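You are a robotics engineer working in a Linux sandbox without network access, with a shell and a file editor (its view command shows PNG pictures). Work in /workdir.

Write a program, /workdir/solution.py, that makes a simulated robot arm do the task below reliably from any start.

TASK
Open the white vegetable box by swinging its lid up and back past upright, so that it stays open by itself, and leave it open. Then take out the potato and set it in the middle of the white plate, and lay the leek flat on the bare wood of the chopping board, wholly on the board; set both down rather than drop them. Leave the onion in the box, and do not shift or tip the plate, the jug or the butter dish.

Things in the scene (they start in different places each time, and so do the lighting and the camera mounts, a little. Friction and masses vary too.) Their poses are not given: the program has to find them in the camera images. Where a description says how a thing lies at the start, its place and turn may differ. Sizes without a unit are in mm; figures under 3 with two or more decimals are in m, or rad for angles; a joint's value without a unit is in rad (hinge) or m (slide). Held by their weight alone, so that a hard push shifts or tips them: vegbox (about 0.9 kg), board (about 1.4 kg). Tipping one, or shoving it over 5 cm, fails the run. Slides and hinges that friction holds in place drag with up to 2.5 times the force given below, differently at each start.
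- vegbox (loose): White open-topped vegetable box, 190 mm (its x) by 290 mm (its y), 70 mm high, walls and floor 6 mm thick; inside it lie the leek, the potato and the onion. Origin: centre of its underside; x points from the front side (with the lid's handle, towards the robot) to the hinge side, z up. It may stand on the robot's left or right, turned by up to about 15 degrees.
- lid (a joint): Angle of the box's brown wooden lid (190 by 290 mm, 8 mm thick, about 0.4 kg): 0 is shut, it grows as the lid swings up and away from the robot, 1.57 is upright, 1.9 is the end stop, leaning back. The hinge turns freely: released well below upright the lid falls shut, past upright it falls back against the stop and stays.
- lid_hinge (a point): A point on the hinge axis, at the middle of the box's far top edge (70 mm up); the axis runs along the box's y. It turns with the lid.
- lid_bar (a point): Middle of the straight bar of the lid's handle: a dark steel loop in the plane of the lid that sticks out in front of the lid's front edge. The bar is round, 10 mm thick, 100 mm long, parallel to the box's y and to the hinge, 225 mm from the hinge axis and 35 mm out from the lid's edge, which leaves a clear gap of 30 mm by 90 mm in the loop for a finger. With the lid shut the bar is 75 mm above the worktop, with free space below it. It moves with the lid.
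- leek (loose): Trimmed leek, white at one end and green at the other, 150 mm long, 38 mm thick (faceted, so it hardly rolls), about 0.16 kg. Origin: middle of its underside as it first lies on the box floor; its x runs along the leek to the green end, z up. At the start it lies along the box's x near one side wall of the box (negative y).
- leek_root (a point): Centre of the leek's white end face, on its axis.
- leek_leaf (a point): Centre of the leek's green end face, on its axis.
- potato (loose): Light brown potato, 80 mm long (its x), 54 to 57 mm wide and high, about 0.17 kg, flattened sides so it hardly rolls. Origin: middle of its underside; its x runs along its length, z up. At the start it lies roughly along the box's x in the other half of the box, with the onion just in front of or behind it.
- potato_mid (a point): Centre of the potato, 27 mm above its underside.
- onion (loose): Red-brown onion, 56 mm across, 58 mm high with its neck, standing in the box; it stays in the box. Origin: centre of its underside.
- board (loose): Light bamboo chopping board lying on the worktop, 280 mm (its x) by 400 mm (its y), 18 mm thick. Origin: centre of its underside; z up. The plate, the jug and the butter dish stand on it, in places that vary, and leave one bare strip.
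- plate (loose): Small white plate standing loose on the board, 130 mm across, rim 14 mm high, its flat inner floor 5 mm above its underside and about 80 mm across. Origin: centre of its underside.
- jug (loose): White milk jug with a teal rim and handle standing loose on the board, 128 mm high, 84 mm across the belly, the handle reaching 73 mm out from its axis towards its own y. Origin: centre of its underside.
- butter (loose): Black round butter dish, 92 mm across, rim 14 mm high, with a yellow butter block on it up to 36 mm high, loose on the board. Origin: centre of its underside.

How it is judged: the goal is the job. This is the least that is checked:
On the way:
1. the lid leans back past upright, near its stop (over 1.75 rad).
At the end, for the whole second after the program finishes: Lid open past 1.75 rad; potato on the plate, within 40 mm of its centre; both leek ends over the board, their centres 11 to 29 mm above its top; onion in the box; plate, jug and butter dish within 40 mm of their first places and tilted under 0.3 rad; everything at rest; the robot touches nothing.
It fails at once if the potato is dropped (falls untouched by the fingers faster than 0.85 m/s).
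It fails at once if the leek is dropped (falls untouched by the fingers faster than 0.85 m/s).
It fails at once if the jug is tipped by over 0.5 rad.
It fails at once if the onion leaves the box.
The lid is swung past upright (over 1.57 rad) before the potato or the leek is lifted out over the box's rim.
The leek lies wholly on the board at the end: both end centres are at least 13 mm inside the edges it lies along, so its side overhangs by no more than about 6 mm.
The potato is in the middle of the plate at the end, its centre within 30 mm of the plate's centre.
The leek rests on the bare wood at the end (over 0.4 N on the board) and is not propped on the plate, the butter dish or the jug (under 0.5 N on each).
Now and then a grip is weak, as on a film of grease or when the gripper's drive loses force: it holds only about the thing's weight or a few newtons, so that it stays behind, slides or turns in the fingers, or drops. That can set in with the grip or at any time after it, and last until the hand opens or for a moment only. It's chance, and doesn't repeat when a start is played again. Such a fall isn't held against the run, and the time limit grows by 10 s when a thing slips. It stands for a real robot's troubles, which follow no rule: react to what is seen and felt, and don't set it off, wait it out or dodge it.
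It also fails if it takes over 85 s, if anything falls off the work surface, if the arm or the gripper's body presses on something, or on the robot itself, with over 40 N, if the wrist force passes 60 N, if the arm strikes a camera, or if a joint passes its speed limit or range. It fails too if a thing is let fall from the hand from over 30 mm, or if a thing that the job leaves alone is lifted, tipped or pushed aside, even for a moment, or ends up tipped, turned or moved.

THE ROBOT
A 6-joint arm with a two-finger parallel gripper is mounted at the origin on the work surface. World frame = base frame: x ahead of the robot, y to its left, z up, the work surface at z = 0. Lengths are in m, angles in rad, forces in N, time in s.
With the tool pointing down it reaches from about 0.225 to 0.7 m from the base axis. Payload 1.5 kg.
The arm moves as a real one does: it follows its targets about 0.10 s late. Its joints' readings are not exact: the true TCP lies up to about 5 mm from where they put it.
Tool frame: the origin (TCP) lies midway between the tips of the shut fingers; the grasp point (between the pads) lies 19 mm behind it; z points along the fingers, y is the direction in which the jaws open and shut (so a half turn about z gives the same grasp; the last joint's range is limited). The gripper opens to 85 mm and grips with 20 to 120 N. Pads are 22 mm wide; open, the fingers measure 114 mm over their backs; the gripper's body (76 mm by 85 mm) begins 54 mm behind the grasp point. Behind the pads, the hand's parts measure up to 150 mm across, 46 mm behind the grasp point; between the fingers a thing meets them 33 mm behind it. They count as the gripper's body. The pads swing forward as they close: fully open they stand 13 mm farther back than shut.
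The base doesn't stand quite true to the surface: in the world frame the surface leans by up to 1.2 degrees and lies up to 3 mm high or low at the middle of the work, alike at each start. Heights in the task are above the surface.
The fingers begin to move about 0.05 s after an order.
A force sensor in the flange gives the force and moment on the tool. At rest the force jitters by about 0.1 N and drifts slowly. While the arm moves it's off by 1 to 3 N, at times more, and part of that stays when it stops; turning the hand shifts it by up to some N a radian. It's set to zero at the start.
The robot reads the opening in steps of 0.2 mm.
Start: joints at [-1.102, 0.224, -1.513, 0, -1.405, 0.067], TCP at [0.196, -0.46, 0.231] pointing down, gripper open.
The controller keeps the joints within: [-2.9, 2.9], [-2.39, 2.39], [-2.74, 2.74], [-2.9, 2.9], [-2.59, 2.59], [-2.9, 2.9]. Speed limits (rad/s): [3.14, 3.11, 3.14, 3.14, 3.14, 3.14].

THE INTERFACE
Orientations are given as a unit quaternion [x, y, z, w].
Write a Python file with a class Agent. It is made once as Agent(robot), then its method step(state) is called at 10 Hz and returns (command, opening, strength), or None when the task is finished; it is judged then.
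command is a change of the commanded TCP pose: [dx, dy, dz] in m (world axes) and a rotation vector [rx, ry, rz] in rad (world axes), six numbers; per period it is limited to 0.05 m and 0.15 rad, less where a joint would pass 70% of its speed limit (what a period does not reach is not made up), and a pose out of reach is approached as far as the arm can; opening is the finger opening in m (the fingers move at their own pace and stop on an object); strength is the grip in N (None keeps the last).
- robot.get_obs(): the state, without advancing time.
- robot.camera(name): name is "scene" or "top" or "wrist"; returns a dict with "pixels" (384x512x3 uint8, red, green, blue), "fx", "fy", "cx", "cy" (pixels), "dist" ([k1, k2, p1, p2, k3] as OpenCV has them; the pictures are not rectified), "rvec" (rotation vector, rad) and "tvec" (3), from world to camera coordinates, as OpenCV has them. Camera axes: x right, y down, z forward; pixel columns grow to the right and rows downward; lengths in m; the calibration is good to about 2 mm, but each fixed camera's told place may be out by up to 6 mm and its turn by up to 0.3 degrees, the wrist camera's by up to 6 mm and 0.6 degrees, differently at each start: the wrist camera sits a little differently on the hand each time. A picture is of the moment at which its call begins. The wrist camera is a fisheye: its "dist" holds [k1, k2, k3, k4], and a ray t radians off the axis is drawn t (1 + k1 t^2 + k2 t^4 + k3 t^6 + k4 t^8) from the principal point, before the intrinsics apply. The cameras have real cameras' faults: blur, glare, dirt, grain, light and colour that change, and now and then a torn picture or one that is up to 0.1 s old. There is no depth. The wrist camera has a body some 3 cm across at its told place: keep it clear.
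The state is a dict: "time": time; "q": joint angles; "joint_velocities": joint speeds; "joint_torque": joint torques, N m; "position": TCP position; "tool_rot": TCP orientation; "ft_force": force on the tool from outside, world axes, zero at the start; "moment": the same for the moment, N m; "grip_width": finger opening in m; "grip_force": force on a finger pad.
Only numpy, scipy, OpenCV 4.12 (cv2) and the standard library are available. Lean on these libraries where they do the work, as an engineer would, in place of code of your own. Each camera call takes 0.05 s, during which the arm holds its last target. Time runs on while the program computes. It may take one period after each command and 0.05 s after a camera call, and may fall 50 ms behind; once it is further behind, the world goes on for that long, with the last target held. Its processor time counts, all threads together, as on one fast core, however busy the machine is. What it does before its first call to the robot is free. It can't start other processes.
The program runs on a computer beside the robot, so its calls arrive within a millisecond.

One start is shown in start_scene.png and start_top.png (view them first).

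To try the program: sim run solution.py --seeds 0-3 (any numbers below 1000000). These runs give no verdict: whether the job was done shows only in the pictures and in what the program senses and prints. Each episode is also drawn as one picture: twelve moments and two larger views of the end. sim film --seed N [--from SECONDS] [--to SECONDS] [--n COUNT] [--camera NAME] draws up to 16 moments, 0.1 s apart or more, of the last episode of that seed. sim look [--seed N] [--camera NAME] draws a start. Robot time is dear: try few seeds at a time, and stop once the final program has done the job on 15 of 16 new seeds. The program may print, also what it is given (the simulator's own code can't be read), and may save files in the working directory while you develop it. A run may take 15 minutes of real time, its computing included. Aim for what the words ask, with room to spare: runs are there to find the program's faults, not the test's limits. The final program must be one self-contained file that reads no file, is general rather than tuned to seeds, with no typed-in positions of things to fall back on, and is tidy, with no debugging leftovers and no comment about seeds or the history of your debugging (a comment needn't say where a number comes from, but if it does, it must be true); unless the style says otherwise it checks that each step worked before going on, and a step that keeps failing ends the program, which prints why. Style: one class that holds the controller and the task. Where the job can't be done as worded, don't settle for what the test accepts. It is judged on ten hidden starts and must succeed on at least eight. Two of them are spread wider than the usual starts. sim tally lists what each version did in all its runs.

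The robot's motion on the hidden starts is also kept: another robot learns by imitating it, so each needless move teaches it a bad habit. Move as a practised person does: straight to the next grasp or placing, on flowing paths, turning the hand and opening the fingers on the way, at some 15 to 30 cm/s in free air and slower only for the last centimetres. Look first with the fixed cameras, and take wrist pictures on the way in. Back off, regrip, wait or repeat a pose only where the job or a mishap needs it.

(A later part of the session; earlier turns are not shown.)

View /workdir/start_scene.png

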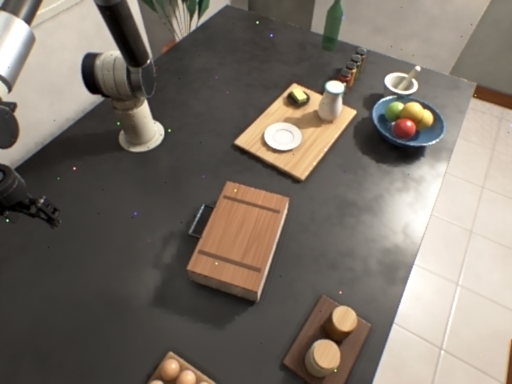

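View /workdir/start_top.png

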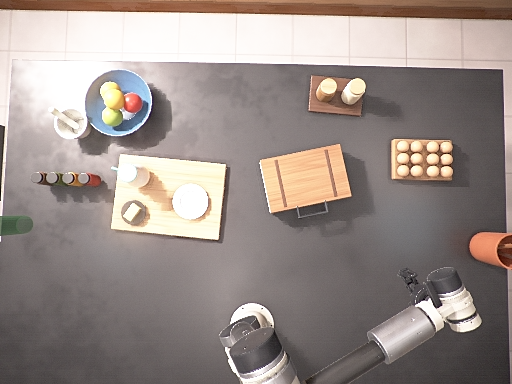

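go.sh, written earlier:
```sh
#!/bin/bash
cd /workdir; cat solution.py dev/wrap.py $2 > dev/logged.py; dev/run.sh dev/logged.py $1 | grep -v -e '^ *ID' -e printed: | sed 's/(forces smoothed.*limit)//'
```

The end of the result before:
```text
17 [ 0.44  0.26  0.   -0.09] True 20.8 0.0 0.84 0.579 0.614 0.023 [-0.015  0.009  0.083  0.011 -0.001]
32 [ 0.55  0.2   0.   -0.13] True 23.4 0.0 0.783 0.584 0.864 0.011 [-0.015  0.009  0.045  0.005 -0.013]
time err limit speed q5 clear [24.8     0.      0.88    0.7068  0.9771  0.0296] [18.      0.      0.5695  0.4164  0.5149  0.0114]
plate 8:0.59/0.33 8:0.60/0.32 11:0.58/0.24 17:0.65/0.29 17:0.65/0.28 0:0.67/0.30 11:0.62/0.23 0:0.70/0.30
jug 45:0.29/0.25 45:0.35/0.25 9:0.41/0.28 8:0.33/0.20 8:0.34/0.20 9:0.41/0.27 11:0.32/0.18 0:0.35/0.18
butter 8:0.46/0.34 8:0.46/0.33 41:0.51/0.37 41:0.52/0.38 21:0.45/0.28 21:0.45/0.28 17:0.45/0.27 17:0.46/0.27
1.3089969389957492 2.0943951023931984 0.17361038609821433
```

```bash
cd /workdir && cat -n solution.py | sed -n 1,520p
```

```bash
cd /workdir && cat -n solution.py | sed -n 520,1100p
```

```bash
cd /workdir && ls; ls dev; cat dev/go.sh; cat dev/fin.py; cat dev/mock.py; sim tally
```

```text
     1	"""Open the vegetable box, set the potato on the plate and lay the leek on the board.
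     2	
     3	Everything is worked out in the frame of the work surface (z = 0 on the worktop).
     4	A thing's pose is [x, y, z, yaw], z being the height of its underside.
     5	A hand pose is [x, y, z, heading, tilt, roll]: the hand points down, is rolled about the
     6	vertical, then tilted so that its fingers point towards the heading.
     7	"""
     8	from itertools import product
     9	from types import SimpleNamespace
    10	
    11	import cv2
    12	import numpy as np
    13	from scipy.optimize import least_squares
    14	from scipy.spatial.transform import Rotation
    15	
    16	cv2.setNumThreads(1)
    17	
    18	PERIOD = 0.1
    19	FREE_SPEED, NEAR_SPEED, TOUCH_SPEED = 0.28, 0.035, 0.012
    20	ACCELERATION = 0.6
    21	TURN_RADIUS = 0.20                 # metres of path that one radian of hand turn counts for
    22	GRIP = 22.0
    23	MARGIN = 0.022                     # clearance that the hand and its load try to keep
    24	RELEASE = 0.018                    # how much wider than a thing the fingers open to let it go
    25	ATTEMPTS = 4
    26	
    27	# The worktop in the robot's base frame, measured by touching it with the fingertips.
    28	SURFACE_TURN = Rotation.from_rotvec([-0.0045, 0.0057, 0.0])
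    29	SURFACE_ORIGIN = np.array([0.0, 0.0, 0.0069])
    30	
    31	SHOULDER, HAND_LENGTH, WRIST_REACH = np.array([0.0, 0.0, 0.255]), 0.308, 0.75
    32	CAMERA = (0.078, 0.008, -0.142)    # the wrist camera's place in the tool frame
    33	
    34	BOX_HALF, BOX_HEIGHT, WALL = np.array([0.095, 0.145]), 0.070, 0.006
    35	BAR_RADIUS, BAR_RISE, LID_STOP = 0.225, 0.022, 1.9
    36	BOARD_HALF, BOARD_TOP, PLATE_FLOOR = np.array([0.14, 0.20]), 0.018, 0.005
    37	BOARD_THINGS = ("board", "plate", "butter", "jug")
    38	
    39	
    40	# ---------------------------------------------------------------- shapes
    41	
    42	def ring(radius, z, count=24):
    43	    angle = np.arange(count) * 2 * np.pi / count
    44	    return np.c_[radius * np.cos(angle), radius * np.sin(angle), np.full(count, z)]
    45	
    46	
    47	def slab(half, low, high):
    48	    return np.array(list(product((-half[0], half[0]), (-half[1], half[1]), (low, high))))
    49	
    50	
    51	def along(segments, spacing):
    52	    """Evenly spread points on straight segments, and the direction at each."""
    53	    segments = np.asarray(segments, float)
    54	    step = segments[:, 1] - segments[:, 0]
    55	    length = np.linalg.norm(step, axis=1)
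    56	    ends = np.cumsum(length)
    57	    at = np.arange(spacing / 2, ends[-1], spacing)
    58	    index = np.searchsorted(ends, at)
    59	    direction = step[index] / length[index, None]
    60	    return segments[index, 1] - direction * (ends[index] - at)[:, None], direction
    61	
    62	
    63	def silhouette(vertices, eye):
    64	    """The edges that bound a convex body seen from a point, anticlockwise as seen."""
    65	    rays = vertices - eye
    66	    facing = Rotation.align_vectors([0, 0, -1], rays.mean(0))[0].apply(rays)
    67	    flat = facing[:, :2] / np.maximum(-facing[:, 2:], 1e-3)
    68	    hull = vertices[cv2.convexHull(np.float32(flat), returnPoints=False).ravel()]
    69	    return np.stack([hull, np.roll(hull, -1, 0)], 1)
    70	
    71	
    72	def potato_body():
    73	    x = 0.040 * np.sin(np.linspace(-1.4, 1.4, 9))
    74	    girth = 0.028 * (1 - np.abs(x / 0.040) ** 2.6) ** (1 / 2.6)
    75	    return np.vstack([ring(r, at, 12)[:, ::-1] for r, at in zip(girth, x)]) + [0, 0, 0.027]
    76	
    77	
    78	def leek_part(start):
    79	    """The leek from a change in its colour (which shows on its upper side) to its green end."""
    80	    band, end = (ring(0.019, at, 12)[:, ::-1] for at in (start, 0.075))
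    81	    return np.vstack([band[band[:, 2] > -0.001], end]) + [0, 0, 0.019]
    82	
    83	
    84	def appearance(parts, level, tone, faint, spacing):
    85	    """How a thing looks: convex parts within which `tone`, a function of the logarithms of
    86	    red, green and blue, is higher than around them. `level` is the height of its outline seen
    87	    from above, and `faint` the step in tone that counts as half an edge."""
    88	    return SimpleNamespace(parts=parts, level=level, tone=tone, faint=faint, spacing=spacing)
    89	
    90	
    91	LOOKS = {
    92	    "box": appearance([slab(BOX_HALF - 0.0005, 0.071, 0.078)], 0.078,
    93	                      lambda r, g, b: r - b, 0.05, 0.016),
    94	    "board": appearance([slab(BOARD_HALF, 0.006, BOARD_TOP)], BOARD_TOP,
    95	                        lambda r, g, b: 1.3 * r - b, 0.06, 0.024),
    96	    "plate": appearance([ring(0.065, 0.013)], 0.013,
    97	                        lambda r, g, b: 1.3 * b - r, 0.03, 0.012),
    98	    "butter": appearance([ring(0.046, 0.013)], 0.013,
    99	                         lambda r, g, b: 0.5 * b - 1.5 * r, 0.06, 0.010),
   100	    "jug": appearance([ring(0.031, 0.126, 20)], 0.126,
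   101	                      lambda r, g, b: 2 * b - r, 0.05, 0.008),
   102	    "onion": appearance([np.vstack([ring(0.028, 0.026), ring(0.020, 0.044), ring(0.020, 0.008)])],
   103	                        0.026, lambda r, g, b: r - g, 0.10, 0.008),
   104	    "potato": appearance([potato_body()], 0.027,
   105	                         lambda r, g, b: g - b - 0.6 * np.abs(r - g - 0.1), 0.06, 0.006),
   106	    "leek": appearance([leek_part(-0.036), leek_part(0.010), leek_part(0.043)], 0.019,
   107	                       lambda r, g, b: 1.5 * g - r - 0.5 * b, 0.035, 0.010),
   108	}
   109	
   110	# How far out each part of a pose may be when the wrist camera comes to check it.
   111	DOUBT = {"box": (0.016, 0.016, 0.014, 0.04), "board": (0.014, 0.014, 0.010, 0), "plate": (0.014, 0.014, 0.010, 0),
   112	         "potato": (0.016, 0.016, 0.012, 0.15), "leek": (0.016, 0.016, 0.012, 0.15)}
   113	
   114	# Turns worth trying for each vegetable.
   115	YAWS = {"onion": np.zeros(1), "potato": np.arange(0, np.pi, np.pi / 12), "leek": np.arange(0, 2 * np.pi, np.pi / 18)}
   116	
   117	# How each is held: its width between the pads, the opening to approach with, the TCP's height above
   118	# its underside, the places along it that may be gripped, and spheres (x, y, z, radius) that cover it.
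   119	HOLDS = {
   120	    "potato": SimpleNamespace(width=0.055, opening=0.080, height=0.012, slides=(0, -0.008, 0.008),
   121	                              spheres=[(x, 0, 0.027, 0.028) for x in (-0.012, 0.012)]),
   122	    "leek": SimpleNamespace(width=0.038, opening=0.060, height=0.008, slides=(0, -0.015, 0.015, -0.03, 0.03),
   123	                            spheres=[(x, 0, 0.019, 0.021) for x in np.linspace(-0.06, 0.06, 7)]),
   124	}
   125	
   126	
   127	def finger_edges():
   128	    """Outline of the open fingers in the tool frame, as the wrist camera sees it."""
   129	    right = 1e-3 * np.array([
   130	        [(11.5, 50, -18.7), (11.5, 42.5, -18.7)], [(7, 56.1, -45), (7, 55.6, -22)],
   131	        [(14, 65.8, -113), (14, 71.4, -70)], [(7, 67, -57.4), (7, 60, -57)],
   132	        [(14, 72, -63.3), (14, 65, -62.3)], [(11.5, 42.5, -18), (11.5, 42.5, -48)]])
   133	    left = (right * [1, -1, 1])[:, ::-1]
   134	    left[-1, :, 0] -= 0.022            # of the left pad it is the far edge that shows
   135	    share = np.linspace(0, 1, 7)[:, None, None]
   136	    edges = np.vstack([right, left])
   137	    cuts = edges[:, 0] + share * (edges[:, 1] - edges[:, 0])
   138	    direction = np.diff(cuts, axis=0).reshape(-1, 3)
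   139	    return (cuts[:-1].reshape(-1, 3) + direction / 2,
   140	            direction / np.linalg.norm(direction, axis=1, keepdims=True))
   141	
   142	
   143	def hand_spheres(opening):
   144	    """Spheres (x, y, z, radius in the tool frame) that cover the hand and its camera."""
   145	    half = opening / 2
   146	    side = [(half + 0.005, -0.012, 0.012), (half + 0.005, -0.032, 0.012),
   147	            (half + 0.018, -0.064, 0.016), (0.050, -0.100, 0.020)]
   148	    return np.array([(0, sign * y, z, r) for y, z, r in side for sign in (-1, 1)]
   149	                    + [(0, 0, -0.110, 0.045), (0, 0, -0.170, 0.048), (0, 0, -0.240, 0.050),
   150	                       (*CAMERA, 0.024), (0.050, 0.004, -0.160, 0.026)])
   151	
   152	
   153	# ---------------------------------------------------------------- frames and paths
   154	
   155	def yaw_matrix(yaw):
   156	    return Rotation.from_euler("z", yaw).as_matrix()
   157	
   158	
   159	def from_frame(pose, points):
   160	    return np.asarray(points) @ yaw_matrix(pose[3]).T + pose[:3]
   161	
   162	
   163	def into_frame(pose, points):
   164	    return (np.asarray(points) - pose[:3]) @ yaw_matrix(pose[3])
   165	
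   166	
   167	def hand_turn(hand):
   168	    angles = np.asarray(hand)[..., 3:] * [1, -1, 1]
   169	    return Rotation.from_euler("ZYZ", angles) * Rotation.from_euler("x", np.pi)
   170	
   171	
   172	def shifted(hand, offset):
   173	    return hand + np.r_[offset, 0, 0, 0]
   174	
   175	
   176	def drawn_back(hand, distance):
   177	    return shifted(hand, hand_turn(hand).apply([0, 0, -distance]))
   178	
   179	
   180	def path_length(path):
   181	    step = np.diff(path, axis=0)
   182	    turn = (hand_turn(path[1:]) * hand_turn(path[:-1]).inv()).magnitude()
   183	    each = np.hypot(np.linalg.norm(step[:, :3], axis=1), TURN_RADIUS * turn)
   184	    return np.r_[0, np.cumsum(each + 1e-9)]
   185	
   186	
   187	def resample(path, given, wanted):
   188	    return np.stack([np.interp(wanted, given, column) for column in path.T], 1)
   189	
   190	
   191	def rounded(waypoints, radius=0.06):
   192	    """A dense path through the waypoints, its corners rounded off."""
   193	    waypoints = np.array(waypoints)
   194	    legs = np.diff(path_length(waypoints))
   195	    room = legs / 2
   196	    room[[0, -1]] = 0.6 * legs[[0, -1]]
   197	    share = np.linspace(0, 1, 9)[:, None]
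   198	    pieces = [waypoints[:1]]
   199	    for i in range(1, len(waypoints) - 1):
   200	        corner = waypoints[i]
   201	        before = corner + (waypoints[i - 1] - corner) * min(radius, room[i - 1]) / legs[i - 1]
   202	        after = corner + (waypoints[i + 1] - corner) * min(radius, room[i]) / legs[i]
   203	        pieces.append((1 - share) ** 2 * before + 2 * share * (1 - share) * corner
   204	                      + share ** 2 * after)
   205	    path = np.vstack(pieces + [waypoints[-1:]])
   206	    length = path_length(path)
   207	    return resample(path, length, np.linspace(0, length[-1], int(length[-1] / 0.003) + 4))
   208	
   209	
   210	def timed(path, end_speed=NEAR_SPEED, creep=0.0, top_speed=FREE_SPEED):
   211	    """One pose per period along a path: slower in bends, easing down to the end speed,
   212	    which is kept over the last `creep` metres."""
   213	    length = path_length(path)
   214	    step = np.diff(length)
   215	    bend = np.linalg.norm(np.gradient(np.gradient(path[:, :3], length, axis=0), length, axis=0), axis=1)
   216	    speed = np.minimum(top_speed, np.sqrt(1.5 * ACCELERATION / (bend + 1e-6)))
   217	    speed = np.minimum(speed, end_speed + 2.8 * np.maximum(length[-1] - creep - length, 0))
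   218	    speed[0] = 0.02
   219	    gain = 2 * ACCELERATION * length
   220	    speed = np.sqrt(np.minimum(np.minimum.accumulate(speed ** 2 - gain) + gain,
   221	                               np.minimum.accumulate((speed ** 2 + gain)[::-1])[::-1] - gain))
   222	    time = np.r_[0, np.cumsum(2 * step / (speed[1:] + speed[:-1]))]
   223	    return resample(path, time, np.linspace(0, time[-1], int(np.ceil(time[-1] / PERIOD)) + 1)[1:])
   224	
   225	
   226	# ---------------------------------------------------------------- pictures
   227	
   228	def project(view, points):
   229	    local = points.reshape(-1, 3) @ view.turn.T + view.shift
   230	    local[:, 2] = np.maximum(local[:, 2], 1e-3)
   231	    model = cv2.fisheye if view.fisheye else cv2
   232	    pixels = model.projectPoints(local[:, None], np.zeros(3), np.zeros(3), view.matrix, view.dist)[0]
   233	    return pixels.reshape(points.shape[:-1] + (2,))
   234	
   235	
   236	def sample(view, pixels, tone):
   237	    """The tone at some pixels, and whether each shows the scene rather than the hand."""
   238	    pixels = np.float32(pixels)
   239	    colour = cv2.remap(view.colour, pixels, None, cv2.INTER_LINEAR, borderMode=cv2.BORDER_REPLICATE)
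   240	    return tone(*cv2.split(colour)), cv2.remap(view.clear, pixels, None, cv2.INTER_NEAREST) > 0
   241	
   242	
   243	def level_grid(centre, reach, cell, height):
   244	    """Places on a level plane round a centre: rows along x, columns along y."""
   245	    x, y = (centre[i] + np.arange(-r, r + cell / 2, cell) for i, r in enumerate(np.broadcast_to(reach, 2)))
   246	    return np.dstack(np.broadcast_arrays(x[:, None], y[None], height))
   247	
   248	
   249	def from_above(view, places, border, level, tone):
   250	    """A picture's tone redrawn on a level grid that is raised by `level` and widened by a border."""
   251	    cell = places[1, 0, 0] - places[0, 0, 0]
   252	    extra = int(border / cell) + 2
   253	    size = np.add(places.shape[:2], 2 * extra)
   254	    coarse = 8                         # only every so many cells are projected; the rest are interpolated
   255	    x, y = (places[0, 0, i] + cell * (coarse * np.arange(-1, size[i] // coarse + 2) + (coarse - 1) / 2 - extra)
   256	            for i in range(2))
   257	    pixels = project(view, np.dstack(np.broadcast_arrays(x[:, None], y[None], places[0, 0, 2] + level)))
   258	    pixels = cv2.resize(pixels, None, fx=coarse, fy=coarse)[coarse:, coarse:]
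   259	    return sample(view, pixels[:size[0], :size[1]], tone)
   260	
   261	
   262	def edge_maps(view, places, border, look):
   263	    """The rise in a thing's tone along x and along y, levelling off at 1 for strong edges."""
   264	    tone, clear = from_above(view, places, border, look.level, look.tone)
   265	    tone = cv2.GaussianBlur(tone, (0, 0), 1.0)
   266	    slope = np.stack([cv2.Sobel(tone, -1, 0, 1), cv2.Sobel(tone, -1, 1, 0)]) / 4
   267	    return clear * slope / (np.hypot(*slope) + look.faint)
   268	
   269	
   270	def teal_map(view, places, border):
   271	    """Thin teal lines at the height of the jug's rim."""
   272	    tone, clear = from_above(view, places, border, LOOKS["jug"].level, lambda r, g, b: g - r)
   273	    ridge = cv2.GaussianBlur(tone, (0, 0), 0.8) - cv2.GaussianBlur(tone, (0, 0), 2.2)
   274	    return clear * ridge / (np.abs(ridge) + 0.03)
   275	
   276	
   277	def best_place(maps, points, weights, places, yaws, barred=0):
   278	    """Slide and turn a pattern of points over maps, one stack of them per picture. `weights(yaw)`
   279	    gives each point's weight on each map. Returns the best pose and its match (1 at best)."""
   280	    maps = np.array(maps)
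   281	    cell = places[1, 0, 0] - places[0, 0, 0]
   282	    rows, columns = places.shape[:2]
   283	    border = (maps.shape[2] - rows) // 2
   284	    best_pose, best = None, -np.inf
   285	    for yaw in yaws:
   286	        match = np.zeros((len(maps), rows, columns), np.float32)
   287	        cells = np.rint(points @ yaw_matrix(yaw)[:2].T / cell).astype(int) + border
   288	        for (i, j), weight in zip(cells, weights(yaw).tolist()):
   289	            for layer, factor in enumerate(weight):
   290	                match += factor * maps[:, layer, i:i + rows, j:j + columns]
   291	        if len(maps) > 1:              # cameras disagree by some millimetres
   292	            match = (match + [cv2.dilate(m, np.ones((3, 3))) for m in match]) / 2
   293	        _, peak, _, (j, i) = cv2.minMaxLoc(match.mean(0) / len(points) - np.float32(barred))
   294	        if peak > best:
   295	            best_pose, best = np.r_[places[i, j], yaw], peak
   296	    return best_pose, best
   297	
   298	
   299	def search(name, views, places, yaws, barred=0):
   300	    """Where on a level grid a thing's outline best matches the pictures, and how well."""
   301	    look = LOOKS[name]
   302	    edges = np.vstack([silhouette(part, np.array([0, 0, 10.0])) for part in look.parts])
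   303	    points, direction = along(edges * [1, 1, 0], 1.5 * look.spacing)
   304	    inward = np.cross([0, 0, 1], direction)
   305	    maps = [edge_maps(view, places, np.linalg.norm(points, axis=1).max(), look) for view in views]
   306	    return best_place(maps, points, lambda yaw: inward @ yaw_matrix(yaw)[:2].T, places, yaws, barred)
   307	
   308	
   309	def search_jug(views, places, barred):
   310	    """Find the jug by its white top and teal rim. Its yaw points along the handle, which shows
   311	    in its true direction only in the first view, the one from above."""
   312	    look = LOOKS["jug"]
   313	    rim = look.parts[0]
   314	    weights = 0.5 * np.c_[-ring(1, 0, len(rim))[:, :2], np.ones(len(rim))]
   315	    maps = [[*edge_maps(view, places, 0.032, look), teal_map(view, places, 0.032)] for view in views]
   316	    pose, match = best_place(maps, rim, lambda yaw: weights, places, [0], barred)
   317	    near = level_grid(pose, 0.006, 0.003, pose[2])
   318	    outline = np.vstack([rim, [(x, 0, 0) for x in np.linspace(0.040, 0.064, 8)]])
   319	    pose[3] = best_place([[teal_map(views[0], near, 0.064)]], outline, lambda yaw: np.ones((len(outline), 1)),
   320	                         near, np.arange(-np.pi, np.pi, np.pi / 12))[0][3]
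   321	    return pose, match
   322	
   323	
   324	def align(view, points, direction, pose, reach, tone, faint):
   325	    """Move a pose, by about `reach` at most in each of its four parts, so that edge points given
   326	    in its frame fall on steps in tone. Returns the pose and the share of those in sight that do."""
   327	    reach = np.asarray(reach, float)
   328	    free = np.flatnonzero(reach)
   329	    start = pose
   330	    for coarse in (True, False, False):
   331	        pixels = project(view, from_frame(pose, points))
   332	        tangent = project(view, from_frame(pose, points + 1e-3 * direction)) - pixels
   333	        inward = tangent[:, ::-1] * [1, -1] / (np.linalg.norm(tangent, axis=1, keepdims=True) + 1e-9)
   334	        effect = np.stack([np.sum((project(view, from_frame(pose + 0.1 * move, points)) - pixels) * inward, 1)
   335	                           for move in np.diag(reach)[free]], 1) / 0.1
   336	        span = min(np.ceil(np.abs(effect).sum(1).max()) + 2, 40) if coarse else 3
   337	        offsets = np.arange(-span - 1, span + 1.25, 0.5)
   338	        values, clear = sample(view, pixels[:, None] + inward[:, None] * offsets[:, None], tone)
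   339	        rise = (values[:, 4:] - values[:, :-4]) * (clear[:, 4:] & clear[:, :-4])
   340	        offsets = offsets[2:-2]
   341	        strength = rise / (np.abs(rise) + 2 * faint)
   342	        each = np.arange(len(points))
   343	        if coarse:
   344	            counts = np.clip(np.abs(effect).max(0) / 1.5, 1, 7).astype(int) * 2 + 1
   345	            moves = np.stack(np.meshgrid(*[np.linspace(-1, 1, n) for n in counts]), -1).reshape(-1, len(free))
   346	            index = np.clip(np.rint(2 * (moves @ effect.T + span)).astype(int), 0, len(offsets) - 1)
   347	            move = moves[np.argmax(strength[each, index].mean(1) - 0.02 * np.sum(moves ** 2, 1))]
   348	        else:
   349	            peak = rise.argmax(1)
   350	            around = np.maximum(rise - 0.6 * rise[each, peak, None], 0) * (np.abs(offsets - offsets[peak, None]) < 2)
   351	            found = around @ offsets / (around.sum(1) + 1e-9)
   352	            weight = np.maximum(strength[each, peak], 0)
   353	            moved = (pose - start)[free] / reach[free]
   354	            move = least_squares(lambda m: np.r_[weight * (effect @ m - found), moved + m], 0 * moved,
   355	                                 lambda m: np.vstack([weight[:, None] * effect, np.eye(len(free))]),
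   356	                                 loss="soft_l1", f_scale=0.5, max_nfev=8).x
   357	        pose = pose + move @ np.diag(reach)[free]
   358	    seen = clear.all(1)
   359	    agree = seen & (np.abs(effect @ move - found) < 1.5) & (weight > 0.3)
   360	    return pose, agree.sum() / max(seen.sum(), 0.4 * len(points))
   361	
   362	
   363	def refine(name, view, pose, reach):
   364	    """Fit a thing's silhouette to one picture."""
   365	    look = LOOKS[name]
   366	    eye = into_frame(pose, -view.turn.T @ view.shift)
   367	    edges = np.vstack([silhouette(part, eye) for part in look.parts])
   368	    return align(view, *along(edges, look.spacing), pose, reach, look.tone, look.faint)
   369	
   370	
   371	# ---------------------------------------------------------------- the controller and the task
   372	
   373	class Agent:
   374	    def __init__(self, robot):
   375	        self.robot = robot
   376	        self.state = None
   377	        self.hand = None               # the commanded hand pose
   378	        self.turn = None               # the commanded orientation
   379	        self.opening = 0.085
   380	        self.forces = []               # the latest force readings
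   381	        self.mount = np.zeros(3)       # error in the wrist camera's told place, tool frame
   382	        self.on_hand = None            # the wrist camera, posed in the tool frame
   383	        self.things = {}               # poses by name
   384	        self.bar_roll = None           # the hand's roll while it is on the lid's bar
   385	        self.lid_open = False
   386	        self.load = np.zeros((0, 4))   # spheres, in the tool frame, that cover what is held
   387	        self.loosened = False          # the grip on the load has been felt to weaken
   388	        self.task = self.run()
   389	
   390	    def step(self, state):
   391	        self.state = state
   392	        self.forces = self.forces[-5:] + [np.asarray(state["ft_force"])]
   393	        try:
   394	            return next(self.task, None)
   395	        except RuntimeError as reason:
   396	            print(f"Stopped at {state['time']:.1f} s: {reason}")
   397	            return None
   398	
   399	    def report(self, text):
   400	        print(f"{self.state['time']:.1f} s: {text}")
   401	
   402	    # ------------------------------------------------------------ the task
   403	
   404	    def run(self):
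   405	        yield from self.survey()
   406	        yield from self.open_lid()
   407	        for name in ("potato", "leek"):
   408	            yield from self.transfer(name)
   409	        yield from self.hold(2)
   410	        self.report("done")
   411	
   412	    def survey(self):
   413	        """Find the box, the board and what stands on it with the fixed cameras."""
   414	        place, self.turn = self.tcp()
   415	        ahead = self.turn.apply([1, 0, 0])
   416	        self.hand = np.r_[place, 0, 0, np.arctan2(ahead[1], ahead[0])]
   417	        self.calibrate_wrist()
   418	        for attempt in range(ATTEMPTS):
   419	            views = [self.picture(camera, frames=1 + attempt) for camera in ("top", "scene")]
   420	            worktop = level_grid((0.52, 0.0), (0.27, 0.54), 0.006, 0.0)
   421	            matches = {}
   422	            for name in ("board", "box"):
   423	                barred = name == "box" and self.inset("board", worktop) > -0.08
   424	                pose, matches[name] = search(name, views, worktop, np.arange(-0.6, 0.61, 0.04), barred)
   425	                fits = [refine(name, view, pose, (0.01, 0.01, 0, 0.03)) for view in views]
   426	                self.things[name] = np.average([fit for fit, _ in fits], 0, [share + 0.01 for _, share in fits])
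   427	            matches.update(self.find_tableware(views))
   428	            missing = [name for name, match in matches.items() if match < (0.2 if name == "jug" else 0.3)]
   429	            if not missing:
   430	                return
   431	            yield from self.hold(1)
   432	        raise RuntimeError(f"cannot make out the {' or the '.join(missing)}")
   433	
   434	    def open_lid(self):
   435	        for _ in range(ATTEMPTS):
   436	            if (yield from self.grip_bar()) and (yield from self.swing_lid()):
   437	                self.lid_open = True
   438	                if (yield from self.find_vegetables()):
   439	                    self.report("the lid is open")
   440	                    return
   441	                self.lid_open = False
   442	            self.report("the lid did not open")
   443	            box, match = search("box", [self.picture("top"), self.picture("scene")],
   444	                                level_grid(self.things["box"], 0.05, 0.004, 0.0),
   445	                                self.things["box"][3] + np.arange(-0.1, 0.11, 0.02))
   446	            if match < 0.3:
   447	                raise RuntimeError("neither the shut lid nor the vegetables can be seen")
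   448	            self.things["box"] = box
   449	        raise RuntimeError("the lid would not open")
   450	
   451	    def at_bar(self, angle, last_tilt=0.55):
   452	        """The hand on the bar at a lid angle. It leans forward as the lid rises, which saves
   453	        reach and puts the rear finger under the bar."""
   454	        box = self.things["box"]
   455	        tilt = np.interp(angle, [0, 0.9, LID_STOP], [0.15, 0.42, last_tilt])
   456	        bar = [BOX_HALF[0] - BAR_RADIUS * np.cos(angle + BAR_RISE), 0,
   457	               BOX_HEIGHT + BAR_RADIUS * np.sin(angle + BAR_RISE)]
   458	        return drawn_back(np.r_[from_frame(box, bar), box[3], tilt, self.bar_roll], -0.013)
   459	
   460	    def grip_bar(self):
   461	        """Take the handle's bar, the front finger going down through the loop."""
   462	        x, y, _, yaw = self.things["box"]
   463	        self.bar_roll = np.pi / 2 if np.arctan2(y, x) - yaw > 0.2 else -np.pi / 2   # spares the last joint
   464	        self.opening = 0.025
   465	        poses = timed(self.plan(self.at_bar(0), (0.09, 0.13, 0.17)), creep=0.012)
   466	        arrived = yield from self.follow(poses, lambda: self.at_bar(0), "box", look_at=(0.075,), must_see=True)
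   467	        if arrived and (yield from self.close_on(0.010, 0.004)):
   468	            return True
   469	        self.opening = 0.025
   470	        yield from self.hold(2)
   471	        return False
   472	
   473	    def swing_lid(self):
   474	        """Lead the lid round to its stop. Once the rear finger carries the bar the jaws are eased,
   475	        so that the bar can turn between them without dragging the box."""
   476	        for last_tilt in (0.55, 0.65, 0.75, 0.85):
   477	            if not self.strain(self.at_bar(LID_STOP, last_tilt)[None])[0]:
   478	                break
   479	        path = np.array([self.at_bar(angle, last_tilt) for angle in np.linspace(0, LID_STOP - 0.03, 120)])
   480	        eased = self.at_bar(0.8)[2]
   481	        for hand in timed(path, end_speed=0.05, top_speed=0.22):
   482	            if hand[2] > eased:
   483	                self.opening = 0.014
   484	            if self.state["grip_width"] < 0.005 or self.push() > 25:
   485	                self.opening = 0.025
   486	                yield from self.hold(4)
   487	                return self.inset("box", hand[:3]) < -0.025 and hand[2] > eased   # past upright, it stays open
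   488	            yield self.command(hand)
   489	        self.opening = 0.022
   490	        yield from self.hold(1)
   491	        return True
   492	
   493	    def find_vegetables(self):
   494	        """Look into the box. Seeing the vegetables also shows that the lid has come along."""
   495	        box = self.things["box"]
   496	        places = level_grid(box, (0.11, 0.14), 0.003, WALL)
   497	        for attempt in range(ATTEMPTS - 1):
   498	            if attempt:
   499	                yield from self.go_to_viewpoint(box, attempt - 1)
   500	            view = self.picture("wrist")
   501	            barred = self.inset("box", places) < 0.022
   502	            found, matches = {}, {}
   503	            for name in ("onion", "potato", "leek"):
   504	                pose, matches[name] = search(name, [view], places, box[3] + YAWS[name], barred)
   505	                found[name] = refine(name, view, pose, (0.006, 0.006, 0, 0.12 * (name != "onion")))[0]
   506	                barred = barred | (np.linalg.norm(places - pose[:3], axis=-1) < 0.04)
   507	            if min(matches.values()) > 0.3:
   508	                self.things.update(found)
   509	                return True
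   510	        return False
   511	
   512	    def transfer(self, name):
   513	        """Bring the potato or the leek to its place, going after it again if it gets away."""
   514	        for attempt in range(ATTEMPTS + 1):
   515	            picked = yield from self.pick(name, must_see=attempt == 0)
   516	            if picked and (yield from self.place(name)):
   517	                yield from self.confirm(name)
   518	            else:
   519	                self.report(f"the {name} slipped" if picked else f"missed the {name}")
   520	                if not (yield from self.find_again(name, ATTEMPTS)):
```

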